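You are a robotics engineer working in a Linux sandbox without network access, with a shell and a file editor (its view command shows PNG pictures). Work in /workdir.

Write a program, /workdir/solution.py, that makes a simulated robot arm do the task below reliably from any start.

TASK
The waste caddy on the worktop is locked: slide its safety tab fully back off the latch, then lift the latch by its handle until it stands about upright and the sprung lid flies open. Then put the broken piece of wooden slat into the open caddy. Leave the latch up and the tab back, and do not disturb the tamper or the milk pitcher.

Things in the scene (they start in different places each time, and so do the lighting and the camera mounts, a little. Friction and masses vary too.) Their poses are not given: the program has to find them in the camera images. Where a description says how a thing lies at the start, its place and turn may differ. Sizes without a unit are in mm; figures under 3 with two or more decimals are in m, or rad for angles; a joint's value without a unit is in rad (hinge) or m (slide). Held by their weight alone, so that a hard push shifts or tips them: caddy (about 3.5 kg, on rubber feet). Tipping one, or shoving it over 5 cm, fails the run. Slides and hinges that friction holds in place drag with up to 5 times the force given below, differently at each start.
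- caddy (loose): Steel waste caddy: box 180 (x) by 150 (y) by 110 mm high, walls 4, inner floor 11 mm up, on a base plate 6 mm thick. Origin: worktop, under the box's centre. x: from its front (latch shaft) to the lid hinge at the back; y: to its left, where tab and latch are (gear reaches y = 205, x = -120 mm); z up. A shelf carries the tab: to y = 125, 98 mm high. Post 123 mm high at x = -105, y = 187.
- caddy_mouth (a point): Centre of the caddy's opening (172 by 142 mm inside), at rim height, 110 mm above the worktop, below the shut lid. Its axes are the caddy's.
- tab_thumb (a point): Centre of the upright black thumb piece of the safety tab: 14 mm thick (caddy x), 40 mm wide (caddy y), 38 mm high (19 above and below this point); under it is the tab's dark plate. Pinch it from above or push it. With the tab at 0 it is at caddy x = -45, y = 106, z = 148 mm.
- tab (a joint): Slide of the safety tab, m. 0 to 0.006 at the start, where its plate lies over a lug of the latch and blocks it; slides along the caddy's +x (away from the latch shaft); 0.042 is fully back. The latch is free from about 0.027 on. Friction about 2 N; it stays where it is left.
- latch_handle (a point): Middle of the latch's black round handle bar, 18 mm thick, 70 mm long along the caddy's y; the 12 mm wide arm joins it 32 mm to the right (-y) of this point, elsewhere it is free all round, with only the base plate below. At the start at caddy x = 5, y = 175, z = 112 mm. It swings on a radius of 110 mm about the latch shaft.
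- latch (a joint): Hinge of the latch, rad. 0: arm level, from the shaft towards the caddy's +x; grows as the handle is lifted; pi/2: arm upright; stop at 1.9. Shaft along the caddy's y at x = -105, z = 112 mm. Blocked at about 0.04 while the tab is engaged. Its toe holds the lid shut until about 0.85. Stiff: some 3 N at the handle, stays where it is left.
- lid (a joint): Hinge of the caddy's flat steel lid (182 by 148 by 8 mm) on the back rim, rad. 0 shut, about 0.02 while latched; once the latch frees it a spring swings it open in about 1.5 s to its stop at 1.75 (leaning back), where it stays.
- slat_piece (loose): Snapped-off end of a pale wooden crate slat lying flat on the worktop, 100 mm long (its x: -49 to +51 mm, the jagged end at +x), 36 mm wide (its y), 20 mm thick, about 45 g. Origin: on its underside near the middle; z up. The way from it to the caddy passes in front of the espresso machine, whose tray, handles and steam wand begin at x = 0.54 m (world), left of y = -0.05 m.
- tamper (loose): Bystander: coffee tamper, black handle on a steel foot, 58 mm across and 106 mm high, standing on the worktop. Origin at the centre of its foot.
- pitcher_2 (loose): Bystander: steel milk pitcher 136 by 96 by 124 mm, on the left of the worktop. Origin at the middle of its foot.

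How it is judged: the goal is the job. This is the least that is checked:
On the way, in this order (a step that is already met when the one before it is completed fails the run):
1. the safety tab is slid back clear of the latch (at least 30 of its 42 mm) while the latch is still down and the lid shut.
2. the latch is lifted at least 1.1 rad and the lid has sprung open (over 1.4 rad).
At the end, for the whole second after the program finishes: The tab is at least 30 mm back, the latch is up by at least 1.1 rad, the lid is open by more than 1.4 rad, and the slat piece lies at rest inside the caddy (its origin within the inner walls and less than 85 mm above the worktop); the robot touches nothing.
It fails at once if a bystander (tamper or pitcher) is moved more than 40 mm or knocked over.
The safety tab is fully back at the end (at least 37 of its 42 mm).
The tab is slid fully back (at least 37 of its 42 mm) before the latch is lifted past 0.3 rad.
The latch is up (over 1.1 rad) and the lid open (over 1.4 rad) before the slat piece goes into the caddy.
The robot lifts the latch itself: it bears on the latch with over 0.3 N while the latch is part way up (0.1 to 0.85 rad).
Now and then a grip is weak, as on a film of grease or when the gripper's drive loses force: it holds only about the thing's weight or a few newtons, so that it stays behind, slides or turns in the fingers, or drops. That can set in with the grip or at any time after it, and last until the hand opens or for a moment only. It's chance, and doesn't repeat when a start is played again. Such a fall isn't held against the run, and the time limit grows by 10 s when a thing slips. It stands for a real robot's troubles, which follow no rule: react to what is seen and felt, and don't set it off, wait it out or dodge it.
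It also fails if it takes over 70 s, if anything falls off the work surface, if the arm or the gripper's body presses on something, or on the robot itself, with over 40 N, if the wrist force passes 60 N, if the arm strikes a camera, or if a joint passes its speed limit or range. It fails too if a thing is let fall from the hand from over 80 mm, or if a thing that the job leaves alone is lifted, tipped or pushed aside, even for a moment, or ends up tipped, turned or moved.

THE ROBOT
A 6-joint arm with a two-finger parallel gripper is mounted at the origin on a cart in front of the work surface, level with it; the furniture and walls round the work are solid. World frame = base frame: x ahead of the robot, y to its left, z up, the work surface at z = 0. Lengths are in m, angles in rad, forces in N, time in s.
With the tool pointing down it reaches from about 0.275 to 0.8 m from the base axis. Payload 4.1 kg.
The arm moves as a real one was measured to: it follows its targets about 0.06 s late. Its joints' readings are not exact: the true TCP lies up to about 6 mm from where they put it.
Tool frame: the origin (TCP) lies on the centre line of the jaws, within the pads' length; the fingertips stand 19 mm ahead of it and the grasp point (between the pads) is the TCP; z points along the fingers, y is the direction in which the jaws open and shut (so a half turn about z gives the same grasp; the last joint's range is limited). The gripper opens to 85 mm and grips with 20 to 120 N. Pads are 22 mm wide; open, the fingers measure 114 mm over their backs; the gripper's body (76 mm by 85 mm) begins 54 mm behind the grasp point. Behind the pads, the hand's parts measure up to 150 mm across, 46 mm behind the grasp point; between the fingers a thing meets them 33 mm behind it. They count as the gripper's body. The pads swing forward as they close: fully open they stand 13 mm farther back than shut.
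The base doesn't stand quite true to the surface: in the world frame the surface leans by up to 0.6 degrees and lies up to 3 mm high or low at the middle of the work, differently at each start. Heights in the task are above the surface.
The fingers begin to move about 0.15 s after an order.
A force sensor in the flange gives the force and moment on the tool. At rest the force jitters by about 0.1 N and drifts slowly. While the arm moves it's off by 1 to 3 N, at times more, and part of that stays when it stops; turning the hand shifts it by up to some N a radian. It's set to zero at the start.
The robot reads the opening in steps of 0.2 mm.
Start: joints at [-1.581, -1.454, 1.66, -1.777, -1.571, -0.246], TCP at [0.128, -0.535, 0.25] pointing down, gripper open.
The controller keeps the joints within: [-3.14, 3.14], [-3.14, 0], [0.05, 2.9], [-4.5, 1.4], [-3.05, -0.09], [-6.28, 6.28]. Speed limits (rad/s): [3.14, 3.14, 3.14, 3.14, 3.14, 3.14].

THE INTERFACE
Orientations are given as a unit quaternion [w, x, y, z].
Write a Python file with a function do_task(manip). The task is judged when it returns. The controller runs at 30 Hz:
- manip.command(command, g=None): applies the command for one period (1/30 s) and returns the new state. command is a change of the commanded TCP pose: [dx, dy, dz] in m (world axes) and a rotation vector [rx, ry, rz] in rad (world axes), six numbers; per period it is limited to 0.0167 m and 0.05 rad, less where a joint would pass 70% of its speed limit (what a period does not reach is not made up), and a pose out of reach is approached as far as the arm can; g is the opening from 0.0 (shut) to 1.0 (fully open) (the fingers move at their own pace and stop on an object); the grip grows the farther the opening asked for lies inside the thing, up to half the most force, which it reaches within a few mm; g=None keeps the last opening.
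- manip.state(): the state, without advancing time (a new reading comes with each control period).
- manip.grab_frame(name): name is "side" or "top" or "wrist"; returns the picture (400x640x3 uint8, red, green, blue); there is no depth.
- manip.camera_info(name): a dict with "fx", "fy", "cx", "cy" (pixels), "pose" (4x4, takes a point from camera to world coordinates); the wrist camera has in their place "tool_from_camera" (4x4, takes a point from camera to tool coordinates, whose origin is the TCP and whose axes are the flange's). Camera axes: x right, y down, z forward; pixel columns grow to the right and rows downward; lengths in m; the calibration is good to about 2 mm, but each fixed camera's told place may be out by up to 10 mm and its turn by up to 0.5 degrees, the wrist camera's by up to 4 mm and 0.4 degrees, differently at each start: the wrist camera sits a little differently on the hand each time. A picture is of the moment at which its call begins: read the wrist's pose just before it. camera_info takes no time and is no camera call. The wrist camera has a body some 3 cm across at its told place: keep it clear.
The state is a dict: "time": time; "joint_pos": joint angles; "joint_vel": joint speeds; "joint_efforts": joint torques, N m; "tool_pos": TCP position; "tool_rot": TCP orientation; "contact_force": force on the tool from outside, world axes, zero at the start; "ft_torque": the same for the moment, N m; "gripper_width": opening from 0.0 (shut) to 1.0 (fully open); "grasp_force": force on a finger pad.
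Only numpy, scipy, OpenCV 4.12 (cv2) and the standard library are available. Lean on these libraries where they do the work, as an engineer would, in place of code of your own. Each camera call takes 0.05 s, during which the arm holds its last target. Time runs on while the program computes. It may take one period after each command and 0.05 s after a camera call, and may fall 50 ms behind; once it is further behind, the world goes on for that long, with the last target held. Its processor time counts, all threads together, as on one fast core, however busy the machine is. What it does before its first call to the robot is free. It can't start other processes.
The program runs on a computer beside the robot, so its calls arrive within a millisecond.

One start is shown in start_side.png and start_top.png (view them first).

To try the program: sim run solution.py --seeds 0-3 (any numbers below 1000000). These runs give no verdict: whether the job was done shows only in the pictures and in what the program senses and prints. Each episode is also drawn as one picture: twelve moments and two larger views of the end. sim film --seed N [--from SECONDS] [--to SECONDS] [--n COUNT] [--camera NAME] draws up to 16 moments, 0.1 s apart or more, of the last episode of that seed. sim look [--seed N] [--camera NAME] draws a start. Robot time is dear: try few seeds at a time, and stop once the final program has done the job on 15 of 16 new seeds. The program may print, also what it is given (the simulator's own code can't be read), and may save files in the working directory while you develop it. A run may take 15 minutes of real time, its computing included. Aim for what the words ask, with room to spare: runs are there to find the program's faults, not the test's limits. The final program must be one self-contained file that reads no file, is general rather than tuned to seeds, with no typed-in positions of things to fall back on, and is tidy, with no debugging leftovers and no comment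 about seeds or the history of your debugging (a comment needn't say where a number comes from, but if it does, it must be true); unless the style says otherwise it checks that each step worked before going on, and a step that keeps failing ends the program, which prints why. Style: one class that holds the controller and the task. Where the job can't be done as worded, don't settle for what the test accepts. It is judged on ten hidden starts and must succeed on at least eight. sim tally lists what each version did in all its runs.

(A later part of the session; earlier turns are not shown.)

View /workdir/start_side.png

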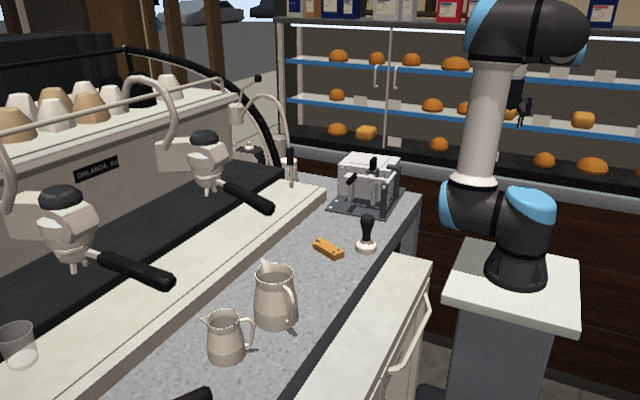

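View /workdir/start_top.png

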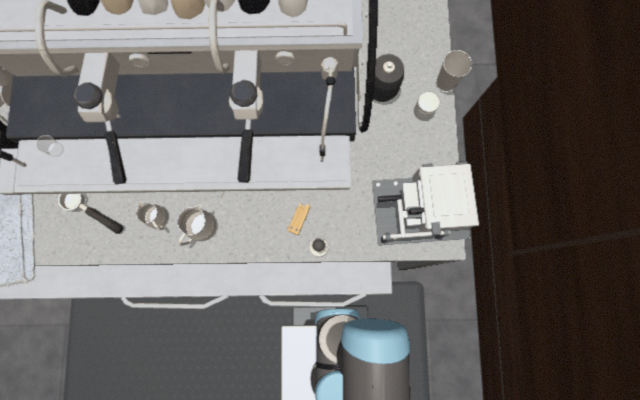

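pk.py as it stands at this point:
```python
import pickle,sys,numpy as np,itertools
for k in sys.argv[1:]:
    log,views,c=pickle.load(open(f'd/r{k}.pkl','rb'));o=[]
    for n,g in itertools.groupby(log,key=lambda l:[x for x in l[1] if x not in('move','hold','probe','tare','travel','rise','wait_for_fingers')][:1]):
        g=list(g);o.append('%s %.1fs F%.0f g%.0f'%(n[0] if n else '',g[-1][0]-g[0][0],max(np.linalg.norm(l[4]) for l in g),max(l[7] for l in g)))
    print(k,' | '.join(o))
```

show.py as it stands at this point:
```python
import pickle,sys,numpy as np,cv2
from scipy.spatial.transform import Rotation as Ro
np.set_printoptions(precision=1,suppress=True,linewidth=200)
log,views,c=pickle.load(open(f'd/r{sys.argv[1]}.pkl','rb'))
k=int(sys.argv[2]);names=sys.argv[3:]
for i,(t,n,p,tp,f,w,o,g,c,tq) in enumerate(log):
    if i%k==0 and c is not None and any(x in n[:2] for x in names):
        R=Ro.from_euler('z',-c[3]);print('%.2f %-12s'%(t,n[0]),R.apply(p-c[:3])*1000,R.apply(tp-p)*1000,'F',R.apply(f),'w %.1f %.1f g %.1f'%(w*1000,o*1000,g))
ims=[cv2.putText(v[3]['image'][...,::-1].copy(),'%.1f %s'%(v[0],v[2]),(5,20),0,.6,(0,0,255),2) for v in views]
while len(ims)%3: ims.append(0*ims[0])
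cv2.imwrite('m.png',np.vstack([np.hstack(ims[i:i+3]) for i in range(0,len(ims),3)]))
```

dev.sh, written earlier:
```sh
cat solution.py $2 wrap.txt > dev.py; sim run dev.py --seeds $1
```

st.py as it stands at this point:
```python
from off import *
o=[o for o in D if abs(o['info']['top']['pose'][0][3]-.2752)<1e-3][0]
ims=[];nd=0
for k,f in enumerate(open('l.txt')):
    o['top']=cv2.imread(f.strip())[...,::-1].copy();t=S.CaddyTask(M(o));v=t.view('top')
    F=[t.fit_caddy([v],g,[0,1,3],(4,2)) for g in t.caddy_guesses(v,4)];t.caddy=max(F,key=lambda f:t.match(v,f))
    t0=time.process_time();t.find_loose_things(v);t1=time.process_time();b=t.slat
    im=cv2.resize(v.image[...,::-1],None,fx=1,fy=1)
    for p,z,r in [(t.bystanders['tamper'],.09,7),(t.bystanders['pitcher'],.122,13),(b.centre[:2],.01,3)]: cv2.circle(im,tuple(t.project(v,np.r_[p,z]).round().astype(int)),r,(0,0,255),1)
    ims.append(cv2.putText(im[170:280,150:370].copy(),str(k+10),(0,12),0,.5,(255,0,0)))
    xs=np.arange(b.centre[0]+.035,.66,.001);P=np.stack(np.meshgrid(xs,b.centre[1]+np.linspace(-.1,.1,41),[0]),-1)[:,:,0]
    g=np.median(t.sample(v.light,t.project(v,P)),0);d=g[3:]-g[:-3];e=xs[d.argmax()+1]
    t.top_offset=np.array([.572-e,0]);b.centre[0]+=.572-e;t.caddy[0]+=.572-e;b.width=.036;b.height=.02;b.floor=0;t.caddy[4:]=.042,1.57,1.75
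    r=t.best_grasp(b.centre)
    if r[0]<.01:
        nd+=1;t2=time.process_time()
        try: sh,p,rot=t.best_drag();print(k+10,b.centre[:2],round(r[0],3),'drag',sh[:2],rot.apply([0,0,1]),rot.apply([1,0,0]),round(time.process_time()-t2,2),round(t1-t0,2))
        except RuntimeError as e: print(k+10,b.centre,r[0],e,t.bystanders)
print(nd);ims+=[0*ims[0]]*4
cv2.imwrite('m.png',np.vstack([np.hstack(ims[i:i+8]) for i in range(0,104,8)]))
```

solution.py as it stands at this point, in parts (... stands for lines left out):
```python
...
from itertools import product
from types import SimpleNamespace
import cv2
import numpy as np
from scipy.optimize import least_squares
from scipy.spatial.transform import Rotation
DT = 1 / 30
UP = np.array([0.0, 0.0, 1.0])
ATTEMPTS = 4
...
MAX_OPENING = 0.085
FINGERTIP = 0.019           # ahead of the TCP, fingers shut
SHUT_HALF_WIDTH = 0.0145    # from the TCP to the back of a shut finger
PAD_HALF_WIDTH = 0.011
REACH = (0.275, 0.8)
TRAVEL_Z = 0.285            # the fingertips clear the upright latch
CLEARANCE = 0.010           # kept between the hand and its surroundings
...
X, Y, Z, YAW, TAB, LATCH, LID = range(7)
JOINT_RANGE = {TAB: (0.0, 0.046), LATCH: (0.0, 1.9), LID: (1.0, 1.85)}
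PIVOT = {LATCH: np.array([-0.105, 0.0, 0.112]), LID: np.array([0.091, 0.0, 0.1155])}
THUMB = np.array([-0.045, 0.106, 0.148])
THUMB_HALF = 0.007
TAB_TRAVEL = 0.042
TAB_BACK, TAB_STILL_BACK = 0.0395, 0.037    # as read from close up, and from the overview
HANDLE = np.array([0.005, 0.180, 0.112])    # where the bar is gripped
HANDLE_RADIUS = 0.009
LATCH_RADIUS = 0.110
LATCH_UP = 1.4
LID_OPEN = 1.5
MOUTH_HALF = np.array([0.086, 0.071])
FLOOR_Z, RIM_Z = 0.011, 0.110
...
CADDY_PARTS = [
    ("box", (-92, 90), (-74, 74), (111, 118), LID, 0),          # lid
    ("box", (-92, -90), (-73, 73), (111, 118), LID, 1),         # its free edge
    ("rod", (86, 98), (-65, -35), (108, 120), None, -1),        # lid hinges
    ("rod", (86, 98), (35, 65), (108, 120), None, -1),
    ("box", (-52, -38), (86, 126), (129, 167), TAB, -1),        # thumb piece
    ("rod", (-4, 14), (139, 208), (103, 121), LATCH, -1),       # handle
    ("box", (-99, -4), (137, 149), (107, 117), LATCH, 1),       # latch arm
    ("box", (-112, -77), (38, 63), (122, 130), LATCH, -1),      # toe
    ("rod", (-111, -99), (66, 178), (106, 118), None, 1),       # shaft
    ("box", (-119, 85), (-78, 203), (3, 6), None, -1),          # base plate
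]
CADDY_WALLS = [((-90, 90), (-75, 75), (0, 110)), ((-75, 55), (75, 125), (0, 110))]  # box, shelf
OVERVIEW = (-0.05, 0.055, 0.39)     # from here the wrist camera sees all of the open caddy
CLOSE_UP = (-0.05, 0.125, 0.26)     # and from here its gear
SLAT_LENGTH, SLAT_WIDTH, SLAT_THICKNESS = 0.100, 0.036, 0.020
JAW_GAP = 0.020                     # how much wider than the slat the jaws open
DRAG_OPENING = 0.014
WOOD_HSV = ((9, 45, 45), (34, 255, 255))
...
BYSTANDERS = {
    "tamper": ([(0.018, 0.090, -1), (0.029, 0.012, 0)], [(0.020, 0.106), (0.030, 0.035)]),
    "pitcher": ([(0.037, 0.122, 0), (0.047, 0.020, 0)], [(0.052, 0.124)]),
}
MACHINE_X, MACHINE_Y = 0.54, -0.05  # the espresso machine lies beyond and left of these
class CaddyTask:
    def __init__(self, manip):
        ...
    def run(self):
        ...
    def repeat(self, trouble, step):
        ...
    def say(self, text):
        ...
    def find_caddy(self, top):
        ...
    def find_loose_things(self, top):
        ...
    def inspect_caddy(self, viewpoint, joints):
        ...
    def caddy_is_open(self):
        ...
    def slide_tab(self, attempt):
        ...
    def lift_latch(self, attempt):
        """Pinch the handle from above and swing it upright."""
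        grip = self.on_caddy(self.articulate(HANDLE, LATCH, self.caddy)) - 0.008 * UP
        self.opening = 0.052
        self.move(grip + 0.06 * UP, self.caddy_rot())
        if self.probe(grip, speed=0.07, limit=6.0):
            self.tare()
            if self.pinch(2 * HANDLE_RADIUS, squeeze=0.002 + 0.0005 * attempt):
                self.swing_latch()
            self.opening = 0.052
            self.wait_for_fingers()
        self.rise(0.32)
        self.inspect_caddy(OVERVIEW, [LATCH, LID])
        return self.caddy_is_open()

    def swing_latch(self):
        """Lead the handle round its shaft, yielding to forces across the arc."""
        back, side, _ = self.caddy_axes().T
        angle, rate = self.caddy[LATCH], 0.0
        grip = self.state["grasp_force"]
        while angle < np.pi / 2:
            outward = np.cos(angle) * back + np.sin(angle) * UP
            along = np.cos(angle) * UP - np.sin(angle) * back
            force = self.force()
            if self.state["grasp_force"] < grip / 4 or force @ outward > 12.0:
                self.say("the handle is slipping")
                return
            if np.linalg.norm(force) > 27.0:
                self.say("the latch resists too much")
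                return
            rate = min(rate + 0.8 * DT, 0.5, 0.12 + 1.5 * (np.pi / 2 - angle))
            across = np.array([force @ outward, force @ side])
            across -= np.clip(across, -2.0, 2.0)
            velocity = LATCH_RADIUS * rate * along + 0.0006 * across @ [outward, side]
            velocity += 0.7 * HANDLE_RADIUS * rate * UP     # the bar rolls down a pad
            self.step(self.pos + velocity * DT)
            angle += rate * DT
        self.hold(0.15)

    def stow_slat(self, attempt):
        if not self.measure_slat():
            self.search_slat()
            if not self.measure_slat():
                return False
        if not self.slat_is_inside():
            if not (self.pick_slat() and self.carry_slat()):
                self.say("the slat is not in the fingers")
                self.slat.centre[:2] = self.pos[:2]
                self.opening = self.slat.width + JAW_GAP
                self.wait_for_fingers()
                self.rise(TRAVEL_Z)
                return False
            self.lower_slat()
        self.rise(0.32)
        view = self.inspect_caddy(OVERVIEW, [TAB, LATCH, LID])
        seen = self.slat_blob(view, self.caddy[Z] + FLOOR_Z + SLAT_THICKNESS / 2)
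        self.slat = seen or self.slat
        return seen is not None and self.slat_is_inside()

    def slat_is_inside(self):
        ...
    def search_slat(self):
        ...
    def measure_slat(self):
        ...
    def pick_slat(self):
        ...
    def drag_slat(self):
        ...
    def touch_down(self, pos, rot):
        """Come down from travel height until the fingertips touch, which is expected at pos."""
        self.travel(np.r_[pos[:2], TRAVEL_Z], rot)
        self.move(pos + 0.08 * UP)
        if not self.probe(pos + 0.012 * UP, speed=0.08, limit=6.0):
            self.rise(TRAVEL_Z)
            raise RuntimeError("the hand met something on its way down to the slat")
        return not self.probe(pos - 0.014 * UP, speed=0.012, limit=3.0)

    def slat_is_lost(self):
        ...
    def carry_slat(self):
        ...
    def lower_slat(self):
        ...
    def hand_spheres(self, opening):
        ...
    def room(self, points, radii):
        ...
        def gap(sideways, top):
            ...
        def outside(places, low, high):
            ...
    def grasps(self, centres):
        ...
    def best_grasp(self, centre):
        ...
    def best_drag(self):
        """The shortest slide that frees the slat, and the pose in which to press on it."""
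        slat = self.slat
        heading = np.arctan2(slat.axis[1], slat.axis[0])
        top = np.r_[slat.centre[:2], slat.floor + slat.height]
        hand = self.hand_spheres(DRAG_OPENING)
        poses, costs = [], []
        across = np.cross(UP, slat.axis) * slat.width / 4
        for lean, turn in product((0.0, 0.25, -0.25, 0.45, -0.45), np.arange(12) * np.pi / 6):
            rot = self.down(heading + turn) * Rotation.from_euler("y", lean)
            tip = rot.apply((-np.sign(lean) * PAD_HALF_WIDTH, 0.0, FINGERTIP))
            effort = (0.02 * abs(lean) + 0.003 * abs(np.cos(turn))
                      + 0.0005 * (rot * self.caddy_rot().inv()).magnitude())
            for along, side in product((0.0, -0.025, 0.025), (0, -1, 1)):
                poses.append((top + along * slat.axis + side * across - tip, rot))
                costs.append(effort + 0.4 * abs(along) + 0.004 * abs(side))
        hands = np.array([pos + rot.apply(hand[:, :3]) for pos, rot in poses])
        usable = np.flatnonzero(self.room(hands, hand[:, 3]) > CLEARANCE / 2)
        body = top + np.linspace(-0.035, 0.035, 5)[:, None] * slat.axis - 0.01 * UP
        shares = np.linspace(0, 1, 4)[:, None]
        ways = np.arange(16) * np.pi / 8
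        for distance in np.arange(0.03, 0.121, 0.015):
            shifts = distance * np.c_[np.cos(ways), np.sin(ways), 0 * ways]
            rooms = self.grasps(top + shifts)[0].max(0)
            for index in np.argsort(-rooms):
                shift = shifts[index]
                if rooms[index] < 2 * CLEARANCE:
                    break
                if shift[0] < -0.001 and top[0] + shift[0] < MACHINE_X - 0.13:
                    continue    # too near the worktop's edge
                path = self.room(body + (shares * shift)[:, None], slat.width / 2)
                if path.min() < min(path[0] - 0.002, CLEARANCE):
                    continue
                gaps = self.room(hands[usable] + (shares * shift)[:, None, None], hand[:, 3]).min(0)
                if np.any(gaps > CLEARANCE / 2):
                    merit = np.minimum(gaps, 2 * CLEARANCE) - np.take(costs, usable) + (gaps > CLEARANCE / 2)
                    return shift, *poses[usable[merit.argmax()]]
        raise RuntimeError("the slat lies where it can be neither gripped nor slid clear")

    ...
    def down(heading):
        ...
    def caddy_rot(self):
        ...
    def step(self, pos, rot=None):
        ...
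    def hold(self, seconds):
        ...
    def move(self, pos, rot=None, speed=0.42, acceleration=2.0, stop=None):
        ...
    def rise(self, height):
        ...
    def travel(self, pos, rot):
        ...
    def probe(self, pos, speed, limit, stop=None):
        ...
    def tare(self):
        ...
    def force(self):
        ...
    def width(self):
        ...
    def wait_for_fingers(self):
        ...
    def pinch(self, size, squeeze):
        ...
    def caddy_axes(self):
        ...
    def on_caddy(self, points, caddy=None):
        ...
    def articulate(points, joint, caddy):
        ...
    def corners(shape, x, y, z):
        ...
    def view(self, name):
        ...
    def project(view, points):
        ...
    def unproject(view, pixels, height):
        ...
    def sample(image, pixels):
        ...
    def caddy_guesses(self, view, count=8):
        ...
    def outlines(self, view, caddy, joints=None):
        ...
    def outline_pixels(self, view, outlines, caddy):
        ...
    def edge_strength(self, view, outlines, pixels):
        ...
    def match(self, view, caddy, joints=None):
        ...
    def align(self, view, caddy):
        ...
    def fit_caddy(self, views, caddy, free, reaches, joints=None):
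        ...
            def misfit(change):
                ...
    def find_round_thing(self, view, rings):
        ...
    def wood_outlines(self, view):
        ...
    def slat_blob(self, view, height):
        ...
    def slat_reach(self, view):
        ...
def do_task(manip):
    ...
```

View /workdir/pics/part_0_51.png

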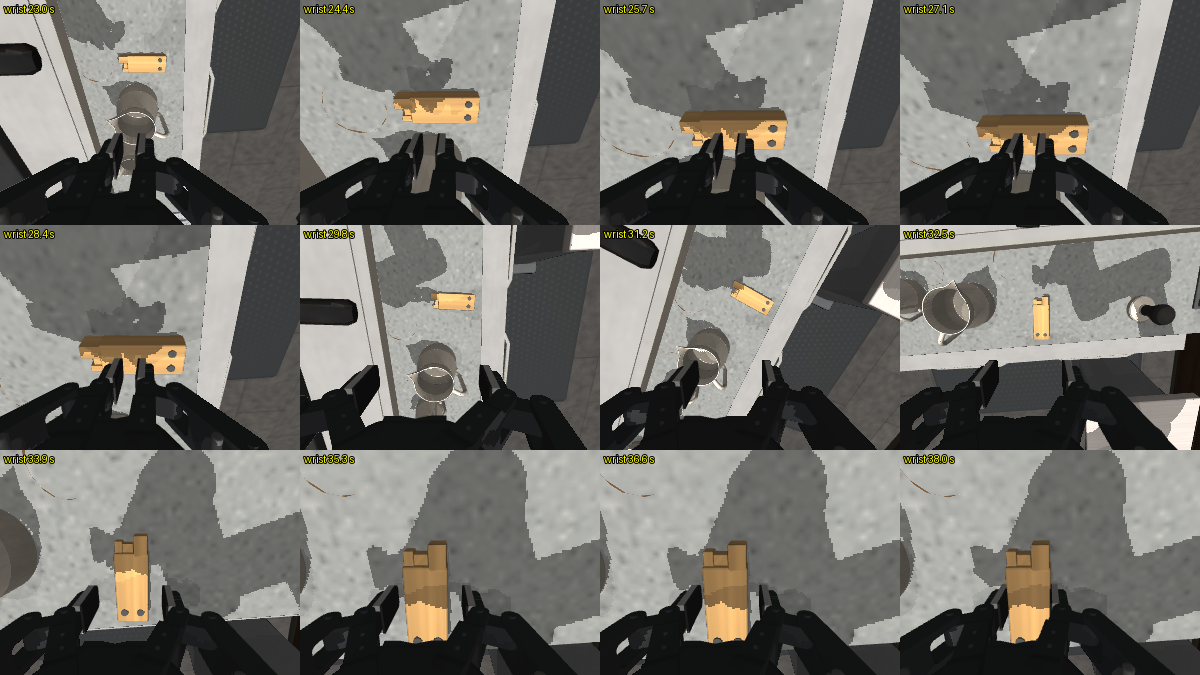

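```bash
cd /workdir; cat edh.py - > ed4.py <<'E'
rep("top[0] + shift[0] < MACHINE_X - 0.13:","body[:, 0].min() + shift[0] < MACHINE_X - 0.13:")
rep("speed=0.012, limit=3.0","speed=0.010, limit=3.0")
open('solution.py','w').write(s)
E
python3 ed4.py; python3 st.py | grep -v drag
python3 - <<'E'
s=open('wrap.txt').read()
s=s.replace("    finally:\n","""    finally:
        v=t.view('top')
        print('moved mm',{n:(1000*(t.find_round_thing(v,r[0])-t.bystanders[n])).round().tolist() for n,r in BYSTANDERS.items()},'caddy',((t.caddy-t.log[150][8])[[0,1,3]]*1000).round(1))
""")
open('wrap.txt','w').write(s)
E
sh dev.sh 200-207 > o.txt; grep -v 'score\|height\|drawn' o.txt; grep score o.txt | awk '{a[$2]=a[$2]" "$3} END{for(k in a)print k,a[k]}'
```

```text
26
seed 200: ran (49.57 s, 1.47 s of it while the program computed)
  peaks (forces smoothed over 0.04 s; joint_speed as a share of its limit): {'wrist_N': 13.68, 'joint_speed': 0.45}
  printed:
      3.2 s  caddy at [ 0.551 -0.284 -0.001], turned -0.03, match 0.36
      9.8 s  tab 0.0406 m, latch 0.00 rad, lid 0.02 rad
     19.3 s  tab 0.0406 m, latch 1.51 rad, lid 1.74 rad
     21.6 s  slat at [0.503 0.114 0.01 ]
    room -0.011 [0.50289523 0.11395621 0.021     ]
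     21.6 s  sliding the slat clear by [-0.06  0.    0.  ]
     32.9 s  slat at [0.443 0.114 0.01 ]
    room 0.019153450167920787 [0.44320288 0.11391764 0.021     ]
    reach 0.05190744926305582
     48.0 s  tab 0.0423 m, latch 1.50 rad, lid 1.74 rad
     48.0 s  done
    moved mm {'tamper': [0.0, 0.0], 'pitcher': [0.0, 0.0]} caddy [-4.9  0.4 16.8]
    key 0.2526_0.0339
seed 201: ran (40.01 s, 1.31 s of it while the program computed)
  peaks (forces smoothed over 0.04 s; joint_speed as a share of its limit): {'wrist_N': 20.61, 'joint_speed': 0.45}
  printed:
      3.1 s  caddy at [ 0.489 -0.271 -0.007], turned 0.09, match 0.39
      9.9 s  tab 0.0411 m, latch 0.00 rad, lid 0.02 rad
     19.3 s  tab 0.0411 m, latch 1.56 rad, lid 1.73 rad
     22.2 s  slat at [0.412 0.255 0.01 ]
    room 0.06404868658914294 [0.41236554 0.25475766 0.021     ]
    reach 0.050656936758738995
     38.4 s  tab 0.0420 m, latch 1.55 rad, lid 1.74 rad
     38.4 s  done
    moved mm {'tamper': [0.0, 1.0], 'pitcher': [0.0, 1.0]} caddy [-2.   1.2 -5.3]
    key 0.2329_0.0541
seed 202: ran (48.3 s, 1.57 s of it while the program computed)
  peaks (forces smoothed over 0.04 s; joint_speed as a share of its limit): {'wrist_N': 14.0, 'joint_speed': 0.55}
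  printed:
      3.2 s  caddy at [ 0.511 -0.263 -0.006], turned 0.13, match 0.38
     10.0 s  tab 0.0416 m, latch 0.00 rad, lid 0.02 rad
     19.4 s  tab 0.0416 m, latch 1.50 rad, lid 1.76 rad
     21.9 s  slat at [0.465 0.142 0.01 ]
    room 0.006354052568062152 [0.457379   0.15098275 0.021     ]
     21.9 s  sliding the slat clear by [-0.011  0.028  0.   ]
     31.0 s  slat at [0.454 0.169 0.01 ]
    room 0.022821329676118298 [0.45393747 0.16921559 0.021     ]
    reach 0.05066887550875779
     46.6 s  tab 0.0432 m, latch 1.50 rad, lid 1.76 rad
     46.6 s  done
    moved mm {'tamper': [0.0, 2.0], 'pitcher': [0.0, -1.0]} caddy [-5.9 -0.7  3.2]
    key 0.2757_0.0450
seed 203: ran (39.08 s, 1.32 s of it while the program computed)
  peaks (forces smoothed over 0.04 s; joint_speed as a share of its limit): {'wrist_N': 17.14, 'joint_speed': 0.54}
  printed:
      3.2 s  caddy at [ 0.502 -0.275 -0.002], turned -0.01, match 0.38
     10.2 s  tab 0.0413 m, latch 0.00 rad, lid 0.02 rad
     19.6 s  tab 0.0413 m, latch 1.49 rad, lid 1.75 rad
     22.0 s  slat at [0.449 0.124 0.01 ]
    room 0.04004215022430242 [0.44868954 0.12432173 0.021     ]
    reach 0.05070789226530157
     37.5 s  tab 0.0418 m, latch 1.49 rad, lid 1.74 rad
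     37.5 s  done
    moved mm {'tamper': [-3.0, 0.0], 'pitcher': [0.0, 0.0]} caddy [-5.7  0.3 14.4]
    key 0.2378_0.0632
seed 204: ran (38.15 s, 1.25 s of it while the program computed)
  peaks (forces smoothed over 0.04 s; joint_speed as a share of its limit): {'wrist_N': 22.45, 'joint_speed': 0.34}
  printed:
      3.1 s  caddy at [ 0.51  -0.301 -0.003], turned -0.01, match 0.40
      9.7 s  tab 0.0414 m, latch 0.00 rad, lid 0.02 rad
     19.1 s  tab 0.0414 m, latch 1.49 rad, lid 1.74 rad
     21.5 s  slat at [0.422 0.094 0.01 ]
    room 0.04891227183627152 [0.42210272 0.09414868 0.021     ]
    reach 0.052264612226501694
     36.5 s  tab 0.0422 m, latch 1.49 rad, lid 1.75 rad
     36.5 s  done
    moved mm {'tamper': [0.0, 1.0], 'pitcher': [0.0, 1.0]} caddy [-6.2  1.3 10.7]
    key 0.2438_0.0272
seed 205: ran (50.87 s, 1.4 s of it while the program computed)
  peaks (forces smoothed over 0.04 s; joint_speed as a share of its limit): {'wrist_N': 13.67, 'joint_speed': 0.56}
  printed:
      3.1 s  caddy at [ 0.514 -0.305 -0.001], turned -0.03, match 0.42
      9.8 s  tab 0.0417 m, latch 0.00 rad, lid 0.02 rad
     19.2 s  tab 0.0417 m, latch 1.56 rad, lid 1.74 rad
     21.7 s  slat at [0.495 0.137 0.01 ]
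    room 0.002786350393617531 [0.48522354 0.14450157 0.021     ]
     21.7 s  sliding the slat clear by [-0.021  0.021  0.   ]
     30.9 s  slat at [0.474 0.158 0.01 ]
    room 0.022040714908672956 [0.46451108 0.16562112 0.021     ]
    reach 0.04581315409054052
     49.2 s  tab 0.0423 m, latch 1.56 rad, lid 1.75 rad
     49.2 s  done
    moved mm {'tamper': [0.0, -1.0], 'pitcher': [0.0, -1.0]} caddy [-2.  -6.6 -8.4]
    key 0.2427_0.0337
seed 206: ran (40.66 s, 1.43 s of it while the program computed)
  peaks (forces smoothed over 0.04 s; joint_speed as a share of its limit): {'wrist_N': 12.76, 'joint_speed': 0.58}
  printed:
      3.1 s  caddy at [ 0.475 -0.255 -0.006], turned 0.02, match 0.36
      9.8 s  tab 0.0407 m, latch 0.00 rad, lid 0.02 rad
     19.2 s  tab 0.0407 m, latch 1.55 rad, lid 1.75 rad
     22.1 s  slat at [0.482 0.278 0.01 ]
    room 0.015056318853685666 [0.48220718 0.27833545 0.021     ]
    reach 0.05258387399079225
     39.0 s  tab 0.0418 m, latch 1.55 rad, lid 1.75 rad
     39.0 s  done
    moved mm {'tamper': [0.0, 2.0], 'pitcher': [3.0, 2.0]} caddy [-2.8 -1.1 -2.9]
    key 0.2503_0.0550
seed 207: ran (40.32 s, 1.28 s of it while the program computed)
  peaks (forces smoothed over 0.04 s; joint_speed as a share of its limit): {'wrist_N': 13.68, 'joint_speed': 0.56}
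  printed:
      3.1 s  caddy at [ 0.506 -0.298  0.001], turned 0.08, match 0.44
      9.6 s  tab 0.0419 m, latch 0.00 rad, lid 0.02 rad
     19.0 s  tab 0.0419 m, latch 1.55 rad, lid 1.75 rad
     21.8 s  slat at [0.439 0.221 0.01 ]
    room 0.05197414560082497 [0.43879218 0.22075314 0.021     ]
    reach 0.05609687603356143
     38.7 s  tab 0.0437 m, latch 1.54 rad, lid 1.76 rad
     38.7 s  done
    moved mm {'tamper': [0.0, 1.0], 'pitcher': [0.0, 1.0]} caddy [-1.7 -5.1 -0.9]
    key 0.2471_0.0284
8 run
4  0.56 0.47 0.6 0.77 0.62 0.48 0.42 0.4 0.62 0.46 0.56 0.38 0.5 0.35 0.59 0.46
5  0.32 0.39 0.42 0.41 0.38 0.43 0.39 0.41 0.44 0.47 0.43 0.33 0.34 0.38 0.36 0.37
6  0.33 0.35 0.45 0.44 0.23 0.23 0.2 0.23 0.26 0.27 0.36 0.23 0.31 0.32 0.29 0.29
```

```bash
cd /workdir; python3 pk.py 0.2438_0.0272 0.2526_0.0339 0.2757_0.0450 0.2427_0.0337 0.2471_0.0284; python3 show.py 0.2438_0.0272 5 swing_latch;python3 show.py 0.2427_0.0337 8 swing_latch; python3 - <<'E'
import pickle,cv2,numpy as np
o=[]
for k in '0.2438_0.0272 0.2526_0.0339 0.2757_0.0450 0.2427_0.0337 0.2471_0.0284 0.2329_0.0541'.split():
    log,V,c=pickle.load(open(f'd/r{k}.pkl','rb'));a,b=[cv2.cvtColor(V[i][3]['image'],7)[160:280,300:440] for i in (0,-1)]
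    o.append(cv2.resize(np.dstack([a,a,b]),None,fx=4,fy=4,interpolation=cv2.INTER_CUBIC))
cv2.imwrite('z.png',np.vstack([np.hstack(o[:3]),np.hstack(o[3:])]))
E
```

View /workdir/z.png

```text
0.2438_0.0272 find_caddy 2.8s F2 g0 | slide_tab 5.0s F11 g5 | inspect_caddy 0.7s F3 g0 | lift_latch 1.9s F2 g0 | pinch 1.4s F10 g40 | swing_latch 4.0s F14 g40 | lift_latch 1.1s F13 g36 | inspect_caddy 0.9s F3 g0 | measure_slat 2.3s F2 g0 | touch_down 4.0s F29 g14 | pick_slat 0.4s F8 g3 | pinch 1.4s F7 g59 | carry_slat 3.0s F4 g60 | lower_slat 4.1s F11 g61 | stow_slat 1.0s F2 g0 | inspect_caddy 0.8s F3 g0
0.2526_0.0339 find_caddy 2.9s F2 g0 | slide_tab 4.8s F13 g6 | inspect_caddy 0.7s F2 g0 | lift_latch 1.9s F2 g0 | pinch 1.4s F10 g40 | swing_latch 4.0s F14 g40 | lift_latch 1.1s F13 g35 | inspect_caddy 0.9s F3 g0 | measure_slat 2.3s F3 g0 | touch_down 5.3s F8 g4 | drag_slat 2.7s F5 g3 | measure_slat 3.0s F3 g0 | touch_down 4.1s F17 g8 | pick_slat 0.4s F7 g2 | pinch 1.4s F6 g60 | carry_slat 3.1s F3 g60 | lower_slat 4.1s F10 g61 | stow_slat 1.0s F3 g0 | inspect_caddy 0.8s F3 g0
0.2757_0.0450 find_caddy 2.9s F3 g0 | slide_tab 5.0s F12 g6 | inspect_caddy 0.7s F2 g0 | lift_latch 1.9s F3 g0 | pinch 1.4s F11 g40 | swing_latch 4.0s F15 g40 | lift_latch 1.1s F13 g35 | inspect_caddy 0.9s F3 g0 | measure_slat 2.4s F3 g0 | touch_down 4.7s F13 g6 | drag_slat 2.0s F7 g3 | measure_slat 2.2s F3 g0 | touch_down 4.5s F18 g9 | pick_slat 0.4s F3 g1 | pinch 1.4s F6 g60 | carry_slat 3.2s F3 g60 | lower_slat 4.1s F15 g62 | stow_slat 1.0s F3 g0 | inspect_caddy 0.8s F2 g0
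0.2427_0.0337 find_caddy 2.9s F3 g0 | slide_tab 4.9s F15 g7 | inspect_caddy 0.7s F2 g0 | lift_latch 1.9s F3 g0 | pinch 1.4s F13 g39 | swing_latch 4.0s F11 g39 | lift_latch 1.1s F9 g33 | inspect_caddy 0.9s F3 g0 | measure_slat 2.5s F3 g0 | touch_down 4.6s F12 g5 | drag_slat 2.0s F6 g3 | measure_slat 2.4s F3 g0 | touch_down 6.0s F18 g8 | pick_slat 0.4s F4 g1 | pinch 1.4s F6 g60 | carry_slat 4.2s F3 g60 | lower_slat 4.3s F14 g61 | stow_slat 1.0s F3 g0 | inspect_caddy 0.8s F2 g0
0.2471_0.0284 find_caddy 2.8s F2 g0 | slide_tab 4.9s F15 g7 | inspect_caddy 0.7s F2 g0 | lift_latch 1.9s F2 g0 | pinch 1.4s F15 g39 | swing_latch 4.0s F12 g39 | lift_latch 1.0s F9 g34 | inspect_caddy 0.9s F3 g0 | measure_slat 2.8s F4 g0 | touch_down 5.1s F18 g8 | pick_slat 0.4s F2 g1 | pinch 1.4s F5 g60 | carry_slat 3.8s F3 g60 | lower_slat 4.2s F13 g61 | stow_slat 1.0s F2 g0 | inspect_caddy 0.8s F2 g0
13.25 swing_latch  [  4.2 180.  105.6] [-0.1  0.  -1. ] F [ 3.5 -1.9 -7.5] w 16.9 16.0 g 40.0
13.42 swing_latch  [  4.3 180.  109.7] [-0.1  0.  -1.9] F [  3.2  -2.3 -11. ] w 16.9 16.0 g 39.9
13.58 swing_latch  [  3.8 179.9 116.4] [-0.1  0.1 -2.8] F [  2.9  -1.9 -11.5] w 16.9 16.0 g 39.7
13.75 swing_latch  [  2.6 179.9 125.5] [ 0.2  0.1 -3.4] F [  3.   -1.9 -11.1] w 16.9 16.0 g 39.5
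13.92 swing_latch  [  0.7 179.9 134.9] [ 0.5  0.  -3.3] F [  3.1  -1.8 -11.4] w 16.9 16.0 g 39.2
14.08 swing_latch  [ -2.1 179.9 144.2] [ 0.7  0.  -3.2] F [  3.4  -1.6 -10.5] w 16.9 16.0 g 38.9
14.25 swing_latch  [ -5.5 179.9 153.2] [ 1.   0.  -3.1] F [  3.6  -1.7 -11.2] w 16.9 16.0 g 38.6
14.42 swing_latch  [ -9.7 179.9 161.9] [ 1.2  0.  -3. ] F [ 5.1 -1.9 -9.6] w 16.9 16.0 g 38.5
14.58 swing_latch  [-14.5 179.9 170.2] [ 1.5  0.1 -2.8] F [  5.4  -1.1 -10.3] w 16.9 16.0 g 38.0
14.75 swing_latch  [-19.9 179.9 178.1] [ 1.8  0.1 -2.6] F [ 6.5 -0.7 -8.8] w 16.9 16.0 g 37.7
14.92 swing_latch  [-25.9 179.9 185.6] [ 2.1  0.1 -2.3] F [ 7.5 -0.4 -8. ] w 16.7 16.0 g 37.5
15.08 swing_latch  [-32.5 179.9 192.5] [ 2.2  0.1 -2.2] F [ 7.6  0.5 -9. ] w 16.7 16.0 g 37.2
15.25 swing_latch  [-39.6 179.9 198.8] [ 2.3  0.2 -2.1] F [ 6.5  0.4 -8.7] w 16.7 16.0 g 36.9
15.42 swing_latch  [-47.3 179.9 204.4] [ 2.5  0.2 -1.9] F [ 7.1  0.1 -8.8] w 16.7 16.0 g 36.6
15.58 swing_latch  [-55.3 179.9 209.2] [ 2.6  0.2 -1.7] F [ 7.   0.3 -9.3] w 16.7 16.0 g 36.4
15.75 swing_latch  [-63.8 179.9 213.4] [ 2.7  0.2 -1.5] F [ 7.5 -0.2 -8.5] w 16.7 16.0 g 36.2
15.92 swing_latch  [-72.5 179.9 216.7] [ 2.8  0.1 -1.2] F [ 8.9 -0.4 -7.7] w 16.7 16.0 g 36.2
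16.08 swing_latch  [-81.3 179.9 219.4] [ 3.   0.1 -0.7] F [ 9.3 -0.3 -4.9] w 16.7 16.0 g 36.3
16.25 swing_latch  [-88.6 179.9 221.3] [ 2.7  0.  -0.1] F [10.9  0.7  1. ] w 16.7 16.0 g 36.4
16.42 swing_latch  [-94.3 179.9 222.5] [ 2.6 -0.   0.4] F [12.   1.6  5.1] w 16.7 16.0 g 36.5
16.58 swing_latch  [-98.7 179.9 223.5] [ 2.3 -0.1  0.7] F [12.1  0.4  4.2] w 16.7 16.0 g 36.2
16.75 swing_latch  [-102.2  179.9  224.2] [ 2.1 -0.1  0.8] F [12.   0.6  5.3] w 16.7 16.0 g 36.0
16.92 swing_latch  [-104.8  179.9  224.7] [ 1.8 -0.1  0.8] F [12.2 -0.1  4.2] w 16.7 16.0 g 35.8
17.08 hold         [-105.3  179.9  224.8] [ 1.1 -0.1  0.9] F [11.7  0.   5.2] w 16.7 16.0 g 35.8
13.34 swing_latch  [  3.7 180.  106.9] [-0.   0.  -1.2] F [ 2.4 -1.  -4.2] w 16.9 16.0 g 38.9
13.61 swing_latch  [  3.2 180.  116.4] [ 0.1  0.  -2.6] F [ 2.4 -1.6 -7.8] w 16.9 16.0 g 38.7
13.88 swing_latch  [  0.9 180.  131.2] [ 0.4  0.  -3.2] F [ 2.  -1.9 -8.1] w 16.9 16.0 g 38.2
14.14 swing_latch  [ -3.3 180.  146. ] [ 0.8  0.  -3. ] F [ 2.5 -1.6 -8.4] w 16.9 16.0 g 37.7
14.41 swing_latch  [ -9.4 180.  160.2] [ 1.2  0.  -2.9] F [ 2.3 -1.3 -8.9] w 16.7 16.0 g 37.2
14.68 swing_latch  [-17.2 180.  173.5] [ 1.6  0.  -2.6] F [ 3.9 -0.9 -7. ] w 16.7 16.0 g 36.7
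14.94 swing_latch  [-26.6 180.  185.6] [ 2.   0.1 -2.3] F [ 5.5 -0.2 -5.6] w 16.7 16.0 g 36.3
15.21 swing_latch  [-37.4 180.  196.3] [ 2.4  0.1 -1.9] F [ 7.1 -0.7 -5.9] w 16.7 16.0 g 35.7
15.47 swing_latch  [-49.4 180.  205.6] [ 2.8  0.1 -1.4] F [ 7.4  0.9 -3.2] w 16.7 16.0 g 35.3
15.74 swing_latch  [-62.4 180.  213.1] [ 3.1  0.2 -0.8] F [ 8.8  1.6 -1.7] w 16.7 16.0 g 34.8
16.01 swing_latch  [-76.1 180.  219.1] [ 3.3  0.2 -0.4] F [ 9.3  2.2 -0.1] w 16.7 16.0 g 34.4
16.27 swing_latch  [-88.6 180.2 223. ] [2.7 0.1 0.1] F [8.1 2.9 3.6] w 16.7 16.0 g 34.1
16.54 swing_latch  [-97.1 180.2 224.8] [2.1 0.1 0.4] F [8.  2.2 4.3] w 16.7 16.0 g 33.9
16.81 swing_latch  [-102.8  180.2  225.7] [1.7 0.1 0.5] F [7.6 2.3 5.2] w 16.7 16.0 g 33.6
17.07 hold         [-105.3  180.2  226. ] [0.8 0.1 0.6] F [8.1 1.9 2.7] w 16.7 16.0 g 33.4
```

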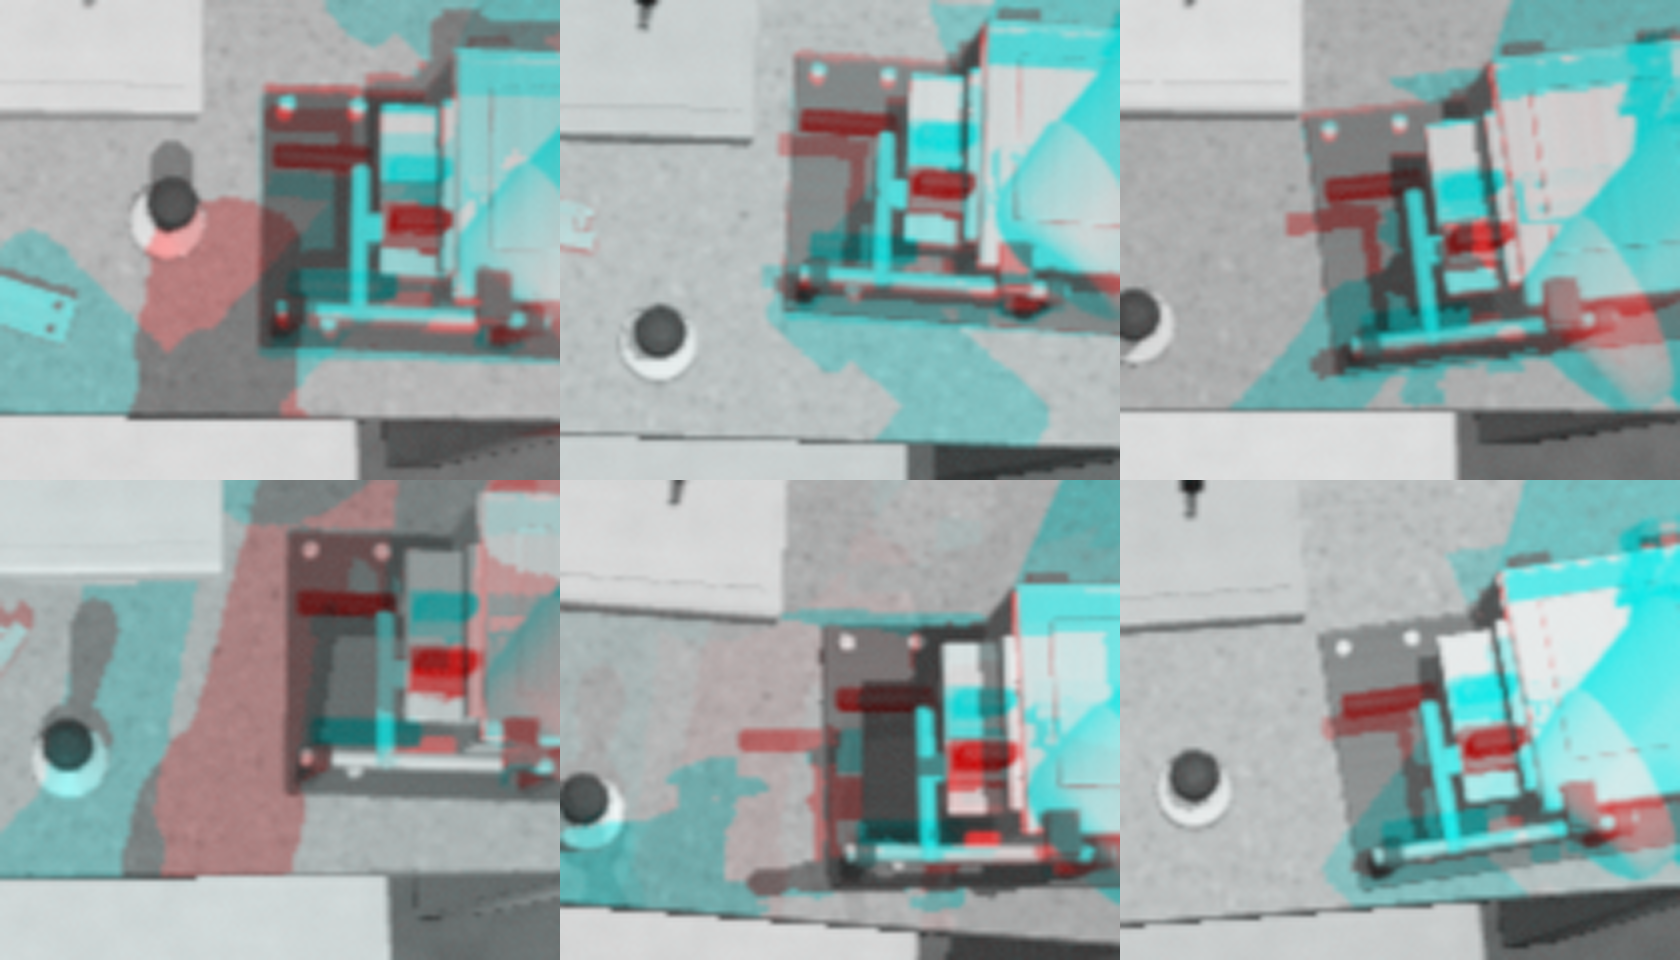

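```bash
cd /workdir; cat edh.py - > ed5.py <<'E'
between("    def swing_latch","    def stow_slat",'''    def swing_latch(self, grip):
        """Lead the handle round its shaft, yielding to forces across the arc.

        The bar turns between the pads, and their friction adds to the pull on
        the caddy, so the grip is eased as lifting turns into pushing.
        """
        back, side, _ = self.caddy_axes().T
        angle, rate = self.caddy[LATCH], 0.0
        while angle < np.pi / 2:
            outward = np.cos(angle) * back + np.sin(angle) * UP
            along = np.cos(angle) * UP - np.sin(angle) * back
            force, felt = self.force(), self.state["grasp_force"]
            if felt < 2.0 or force @ outward > 12.0:
                self.say("the handle is slipping")
                return
            if np.linalg.norm(force) > 27.0:
                self.say("the latch resists too much")
                return
            wanted = grip * (0.5 + 0.5 * np.cos(angle))
            self.opening += np.clip(4e-5 * (felt - wanted), -0.001, 0.001) * DT
            rate = min(rate + 0.8 * DT, 0.5, 0.12 + 1.5 * (np.pi / 2 - angle))
            across = np.array([force @ outward, force @ side])
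            across -= np.clip(across, -1.5, 1.5)
            velocity = LATCH_RADIUS * rate * along + 0.0008 * across @ [outward, side]
            velocity += 0.7 * HANDLE_RADIUS * rate * UP     # the bar rolls down a pad
            self.step(self.pos + velocity * DT)
            angle += rate * DT
        self.hold(0.15)

''')
rep("""squeeze=0.002 + 0.0005 * attempt):
                self.swing_latch()""","""squeeze=0.0016):
                self.swing_latch(grip=24.0 + 12.0 * attempt)""")
rep("""grip = self.on_caddy(self.articulate(HANDLE""","""bar = self.on_caddy(self.articulate(HANDLE""")
rep("self.move(grip + 0.06","self.move(bar + 0.06");rep("self.probe(grip, speed","self.probe(bar, speed")
open('solution.py','w').write(s)
E
python3 ed5.py; cat > nolat.txt <<'E'

CaddyTask.stow_slat=lambda s,a: True
E
sh dev.sh 204 nolat.txt | grep -v 'score\|drawn'; python3 show.py 0.2438_0.0272 5 swing_latch
```

```text
seed 204: ran (20.89 s, 1.39 s of it while the program computed)
  peaks (forces smoothed over 0.04 s; joint_speed as a share of its limit): {'wrist_N': 11.06, 'joint_speed': 0.34}
  printed:
      3.1 s  caddy at [ 0.51  -0.302 -0.003], turned -0.01, match 0.40
      9.9 s  tab 0.0415 m, latch 0.00 rad, lid 0.02 rad
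     19.3 s  tab 0.0415 m, latch 1.55 rad, lid 1.75 rad
     19.3 s  done
    moved mm {'tamper': [0.0, 1.0], 'pitcher': [0.0, 1.0]} caddy [-2.5  1.1 -5.9]
    key 0.2438_0.0272
1 run
13.24 swing_latch  [  4.1 180.  104.1] [ 0.  -0.  -0.1] F [ 0.2 -0.6 -0.2] w 17.0 16.4 g 30.6
13.41 swing_latch  [  4.2 180.  106.2] [-0.2  0.  -1.2] F [ 3.4 -1.9 -8. ] w 17.0 16.5 g 30.4
13.57 swing_latch  [  4.2 179.9 110.8] [-0.2  0.1 -2.1] F [  2.5  -2.  -11.4] w 17.0 16.5 g 30.2
13.74 swing_latch  [  3.7 179.9 118. ] [-0.   0.1 -2.9] F [  2.2  -1.6 -10.8] w 17.0 16.5 g 29.9
13.91 swing_latch  [  2.3 179.9 127.4] [ 0.2  0.1 -3.4] F [  2.1  -1.8 -11.7] w 17.0 16.6 g 29.6
14.07 swing_latch  [  0.2 179.9 136.8] [ 0.5  0.1 -3.3] F [ 2.1 -1.7 -9.9] w 17.0 16.6 g 29.2
14.24 swing_latch  [ -2.7 179.9 146. ] [ 0.7  0.1 -3.2] F [  2.8  -1.7 -10.2] w 17.0 16.7 g 28.9
14.41 swing_latch  [ -6.3 179.8 155. ] [ 1.   0.1 -3.1] F [ 3.8 -1.3 -9.9] w 17.0 16.7 g 28.4
14.57 swing_latch  [-10.6 179.8 163.6] [ 1.3  0.1 -2.9] F [ 4.3 -1.2 -9.3] w 17.0 16.7 g 28.2
14.74 swing_latch  [-15.5 179.8 171.9] [ 1.6  0.1 -2.7] F [ 4.7 -0.6 -9. ] w 17.0 16.8 g 27.7
14.91 swing_latch  [-21.1 179.8 179.7] [ 1.9  0.1 -2.5] F [ 6.  -0.9 -8.4] w 17.0 16.8 g 27.4
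15.07 swing_latch  [-27.2 179.8 187. ] [ 2.1  0.2 -2.3] F [ 7.1  0.3 -7.4] w 17.0 16.8 g 27.2
15.24 swing_latch  [-33.9 179.8 193.8] [ 2.4  0.2 -2. ] F [ 8.2  0.7 -5.9] w 17.0 16.9 g 26.8
15.41 swing_latch  [-41.1 179.8 200. ] [ 2.6  0.2 -1.7] F [ 7.8  0.9 -5.7] w 17.0 16.9 g 26.5
15.57 swing_latch  [-48.7 179.8 205.6] [ 2.7  0.2 -1.6] F [ 8.5  0.6 -6. ] w 17.0 17.0 g 25.4
15.74 swing_latch  [-56.8 179.8 210.5] [ 2.9  0.2 -1.3] F [ 8.9  0.8 -3.9] w 17.0 17.0 g 23.6
15.91 swing_latch  [-65.1 179.8 214.8] [ 3.1  0.2 -0.9] F [10.7  2.  -2. ] w 17.2 17.1 g 22.1
16.07 swing_latch  [-73.7 179.9 218.4] [ 3.3  0.2 -0.6] F [10.3  2.5  0.4] w 17.2 17.1 g 20.7
16.24 swing_latch  [-82.3 180.  221.4] [ 3.2  0.2 -0.3] F [9.8 2.7 1.8] w 17.2 17.2 g 19.4
16.41 swing_latch  [-89.2 180.1 223.4] [2.7 0.1 0.1] F [10.3  2.3  2.5] w 17.2 17.2 g 18.3
16.57 swing_latch  [-94.6 180.2 224.7] [2.3 0.1 0.3] F [9.5 1.4 2.8] w 17.2 17.2 g 17.3
16.74 swing_latch  [-98.8 180.2 225.5] [2.  0.1 0.4] F [9.4 1.9 3.2] w 17.4 17.2 g 16.3
16.91 swing_latch  [-102.1  180.3  226.1] [1.7 0.1 0.5] F [9.3 1.4 2.7] w 17.4 17.3 g 15.5
17.07 swing_latch  [-104.6  180.3  226.5] [1.4 0.1 0.5] F [8.5 1.6 2.6] w 17.4 17.3 g 14.8
```

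```bash
cd /workdir; sed -i 's/np.clip(4e-5 \* (felt - wanted), -0.001, 0.001)/np.clip(8e-5 * (felt - wanted), -0.001, 0.002)/' solution.py; cat > sm.py <<'E'
import pickle,glob,numpy as np,os,sys
for f in sorted(glob.glob('d/r*'),key=os.path.getmtime)[-int(sys.argv[1]):]:
    log,V,c=pickle.load(open(f,'rb'))
    tab=[np.linalg.norm(l[4][:2]) for l in log if l[1][0]=='slide_tab'];la=[np.linalg.norm(l[4]) for l in log if l[1][0]=='swing_latch']
    g=[(l[7],l[5]*1000) for l in log if ('carry_slat' in l[1] or 'lower_slat' in l[1]) and l[6]==0]
    print(f,'tab %.1f latch %.1f max %.1f'%(np.median(tab),np.median(la),max(la)),np.min(g,0).round(1) if g else '',np.max(g,0).round(1) if g else '')
E
python3 sm.py 20
cat > f1.txt <<'E'

_step=CaddyTask.step
FAULT={}
def step(s,pos,rot=None):
    import sys
    n=[sys._getframe(i).f_code.co_name for i in (2,3)]
    if 'swing_latch' in n and 'a' not in FAULT and pos[2]>LZ:
        FAULT['a']=1;s.opening=0.03;print('inject latch')
    if 'carry_slat' in n and 'b' not in FAULT and DROP(s,pos):
        FAULT['b']=s.state['time'];print('inject drop',pos.round(3))
    if 'b' in FAULT and s.state['time']<FAULT['b']+.25:
        o=s.opening;s.opening=.04;_step(s,pos,rot);s.opening=o
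    else: _step(s,pos,rot)
CaddyTask.step=step
E
(cat f1.txt; echo "LZ=.135;DROP=lambda s,p:p[2]>.15") > fa.txt; sh dev.sh 201 fa.txt | grep -v drawn
(cat f1.txt; echo "LZ=.185;DROP=lambda s,p:p[2]>.28 and p[1]<0.09") > fb.txt; sh dev.sh 207 fb.txt | grep -v drawn
```

```text
d/r0.2752_0.0523.pkl tab 9.1 latch 12.6 max 14.4  
d/r0.2417_0.0510.pkl tab 4.5 latch 8.4 max 10.4  
d/r0.2701_0.0634.pkl tab 4.4 latch 11.6 max 13.0 [59.7 34.4] [60.9 34.4]
d/r0.2473_0.0647.pkl tab 8.9 latch 8.7 max 10.2 [59.6 34.4] [61.  34.6]
d/r0.2416_0.0476.pkl tab 5.2 latch 11.4 max 12.8 [59.7 34.4] [61.5 34.4]
d/r0.2329_0.0541.pkl tab 6.6 latch 10.3 max 12.1 [59.7 34.4] [61.6 34.6]
d/r0.2378_0.0632.pkl tab 9.2 latch 11.9 max 13.9 [59.7 34.4] [61.1 34.6]
d/r0.2757_0.0450.pkl tab 7.2 latch 12.5 max 14.6 [59.6 34.4] [61.5 34.6]
d/r0.2526_0.0339.pkl tab 5.0 latch 12.6 max 14.2 [59.6 34.4] [61.2 34.4]
d/r0.2503_0.0550.pkl tab 6.1 latch 10.7 max 12.0 [59.7 34.4] [61.5 34.4]
d/r0.2427_0.0337.pkl tab 7.2 latch 8.9 max 10.7 [59.7 34.4] [61.3 34.6]
d/r0.2471_0.0284.pkl tab 7.3 latch 10.0 max 11.8 [59.7 34.4] [61.4 34.4]
d/r0.2438_0.0272.pkl tab 4.1 latch 10.3 max 12.0  
seed 201: ran (57.18 s, 1.39 s of it while the program computed)
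  peaks (forces smoothed over 0.04 s; joint_speed as a share of its limit): {'wrist_N': 20.64, 'joint_speed': 0.46}
  printed:
      3.1 s  caddy at [ 0.489 -0.271 -0.007], turned 0.09, match 0.39
       score 4 0.6 0.06
     10.0 s  tab 0.0411 m, latch 0.00 rad, lid 0.02 rad
    inject latch
     14.4 s  the handle is slipping
       score 5 0.41 0.09
       score 6 0.08 0.04
     16.5 s  tab 0.0411 m, latch 0.32 rad, lid -0.00 rad
     16.5 s  the latch is not up with the lid open
       score 5 0.4 0.06
       score 6 0.44 0.09
     25.6 s  tab 0.0411 m, latch 1.60 rad, lid 1.74 rad
       height 0.013 [(np.float64(0.037), np.float64(0.17)), (np.float64(0.036), np.float64(0.12))]
     28.4 s  slat at [0.412 0.255 0.01 ]
    room 0.06408395491725018 [0.41235406 0.25479402 0.021     ]
    inject drop [0.412 0.255 0.152]
     36.5 s  the slat is not in the fingers
     37.3 s  the slat is not in the caddy
       height 0.012 [(np.float64(0.039), np.float64(0.21)), (np.float64(0.036), np.float64(0.12))]
     39.2 s  slat at [0.386 0.278 0.01 ]
    room 0.05303983044115794 [0.38589059 0.27799417 0.021     ]
    reach 0.05066687018591047
       score 4 0.75 0.02
       score 5 0.39 0.05
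       score 6 0.39 0.09
     55.5 s  tab 0.0429 m, latch 1.59 rad, lid 1.74 rad
     55.5 s  done
    moved mm {'tamper': [0.0, -2.0], 'pitcher': [0.0, 1.0]} caddy [-3.   1.3 -6.6]
    key 0.2329_0.0541
1 run
seed 207: ran (42.01 s, 1.46 s of it while the program computed)
  peaks (forces smoothed over 0.04 s; joint_speed as a share of its limit): {'wrist_N': 13.76, 'joint_speed': 0.57}
  printed:
      3.1 s  caddy at [ 0.506 -0.298  0.001], turned 0.08, match 0.44
       score 4 0.59 0.1
      9.6 s  tab 0.0418 m, latch 0.00 rad, lid 0.02 rad
    inject latch
     14.9 s  the handle is slipping
       score 5 0.54 0.12
       score 6 0.14 0.06
     16.9 s  tab 0.0418 m, latch 0.76 rad, lid 0.08 rad
     16.9 s  the latch is not up with the lid open
       score 5 0.35 0.07
       score 6 0.27 0.1
     25.0 s  tab 0.0418 m, latch 1.57 rad, lid 1.76 rad
       height 0.015 [(np.float64(0.038), np.float64(0.13)), (np.float64(0.036), np.float64(0.11))]
     27.8 s  slat at [0.439 0.221 0.01 ]
    room 0.0519353066482999 [0.43870654 0.22072749 0.021     ]
    inject drop [0.456 0.083 0.285]
     37.6 s  the slat is not in the fingers
     38.4 s  the slat is not in the caddy
       height 0.022 [(np.float64(0.039), np.float64(0.24)), (np.float64(0.038), np.float64(0.18))]
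     40.3 s  slat at [ 0.545 -0.084  0.01 ]
    room 0.003533107306234875 [ 0.53714866 -0.09319807  0.021     ]
     40.3 s  giving up: the slat lies where it can be neither gripped nor slid clear
    moved mm {'tamper': [0.0, -0.0], 'pitcher': [0.0, -0.0]} caddy [-1.6 -0.2 -7.3]
    key 0.2471_0.0284
1 run
```

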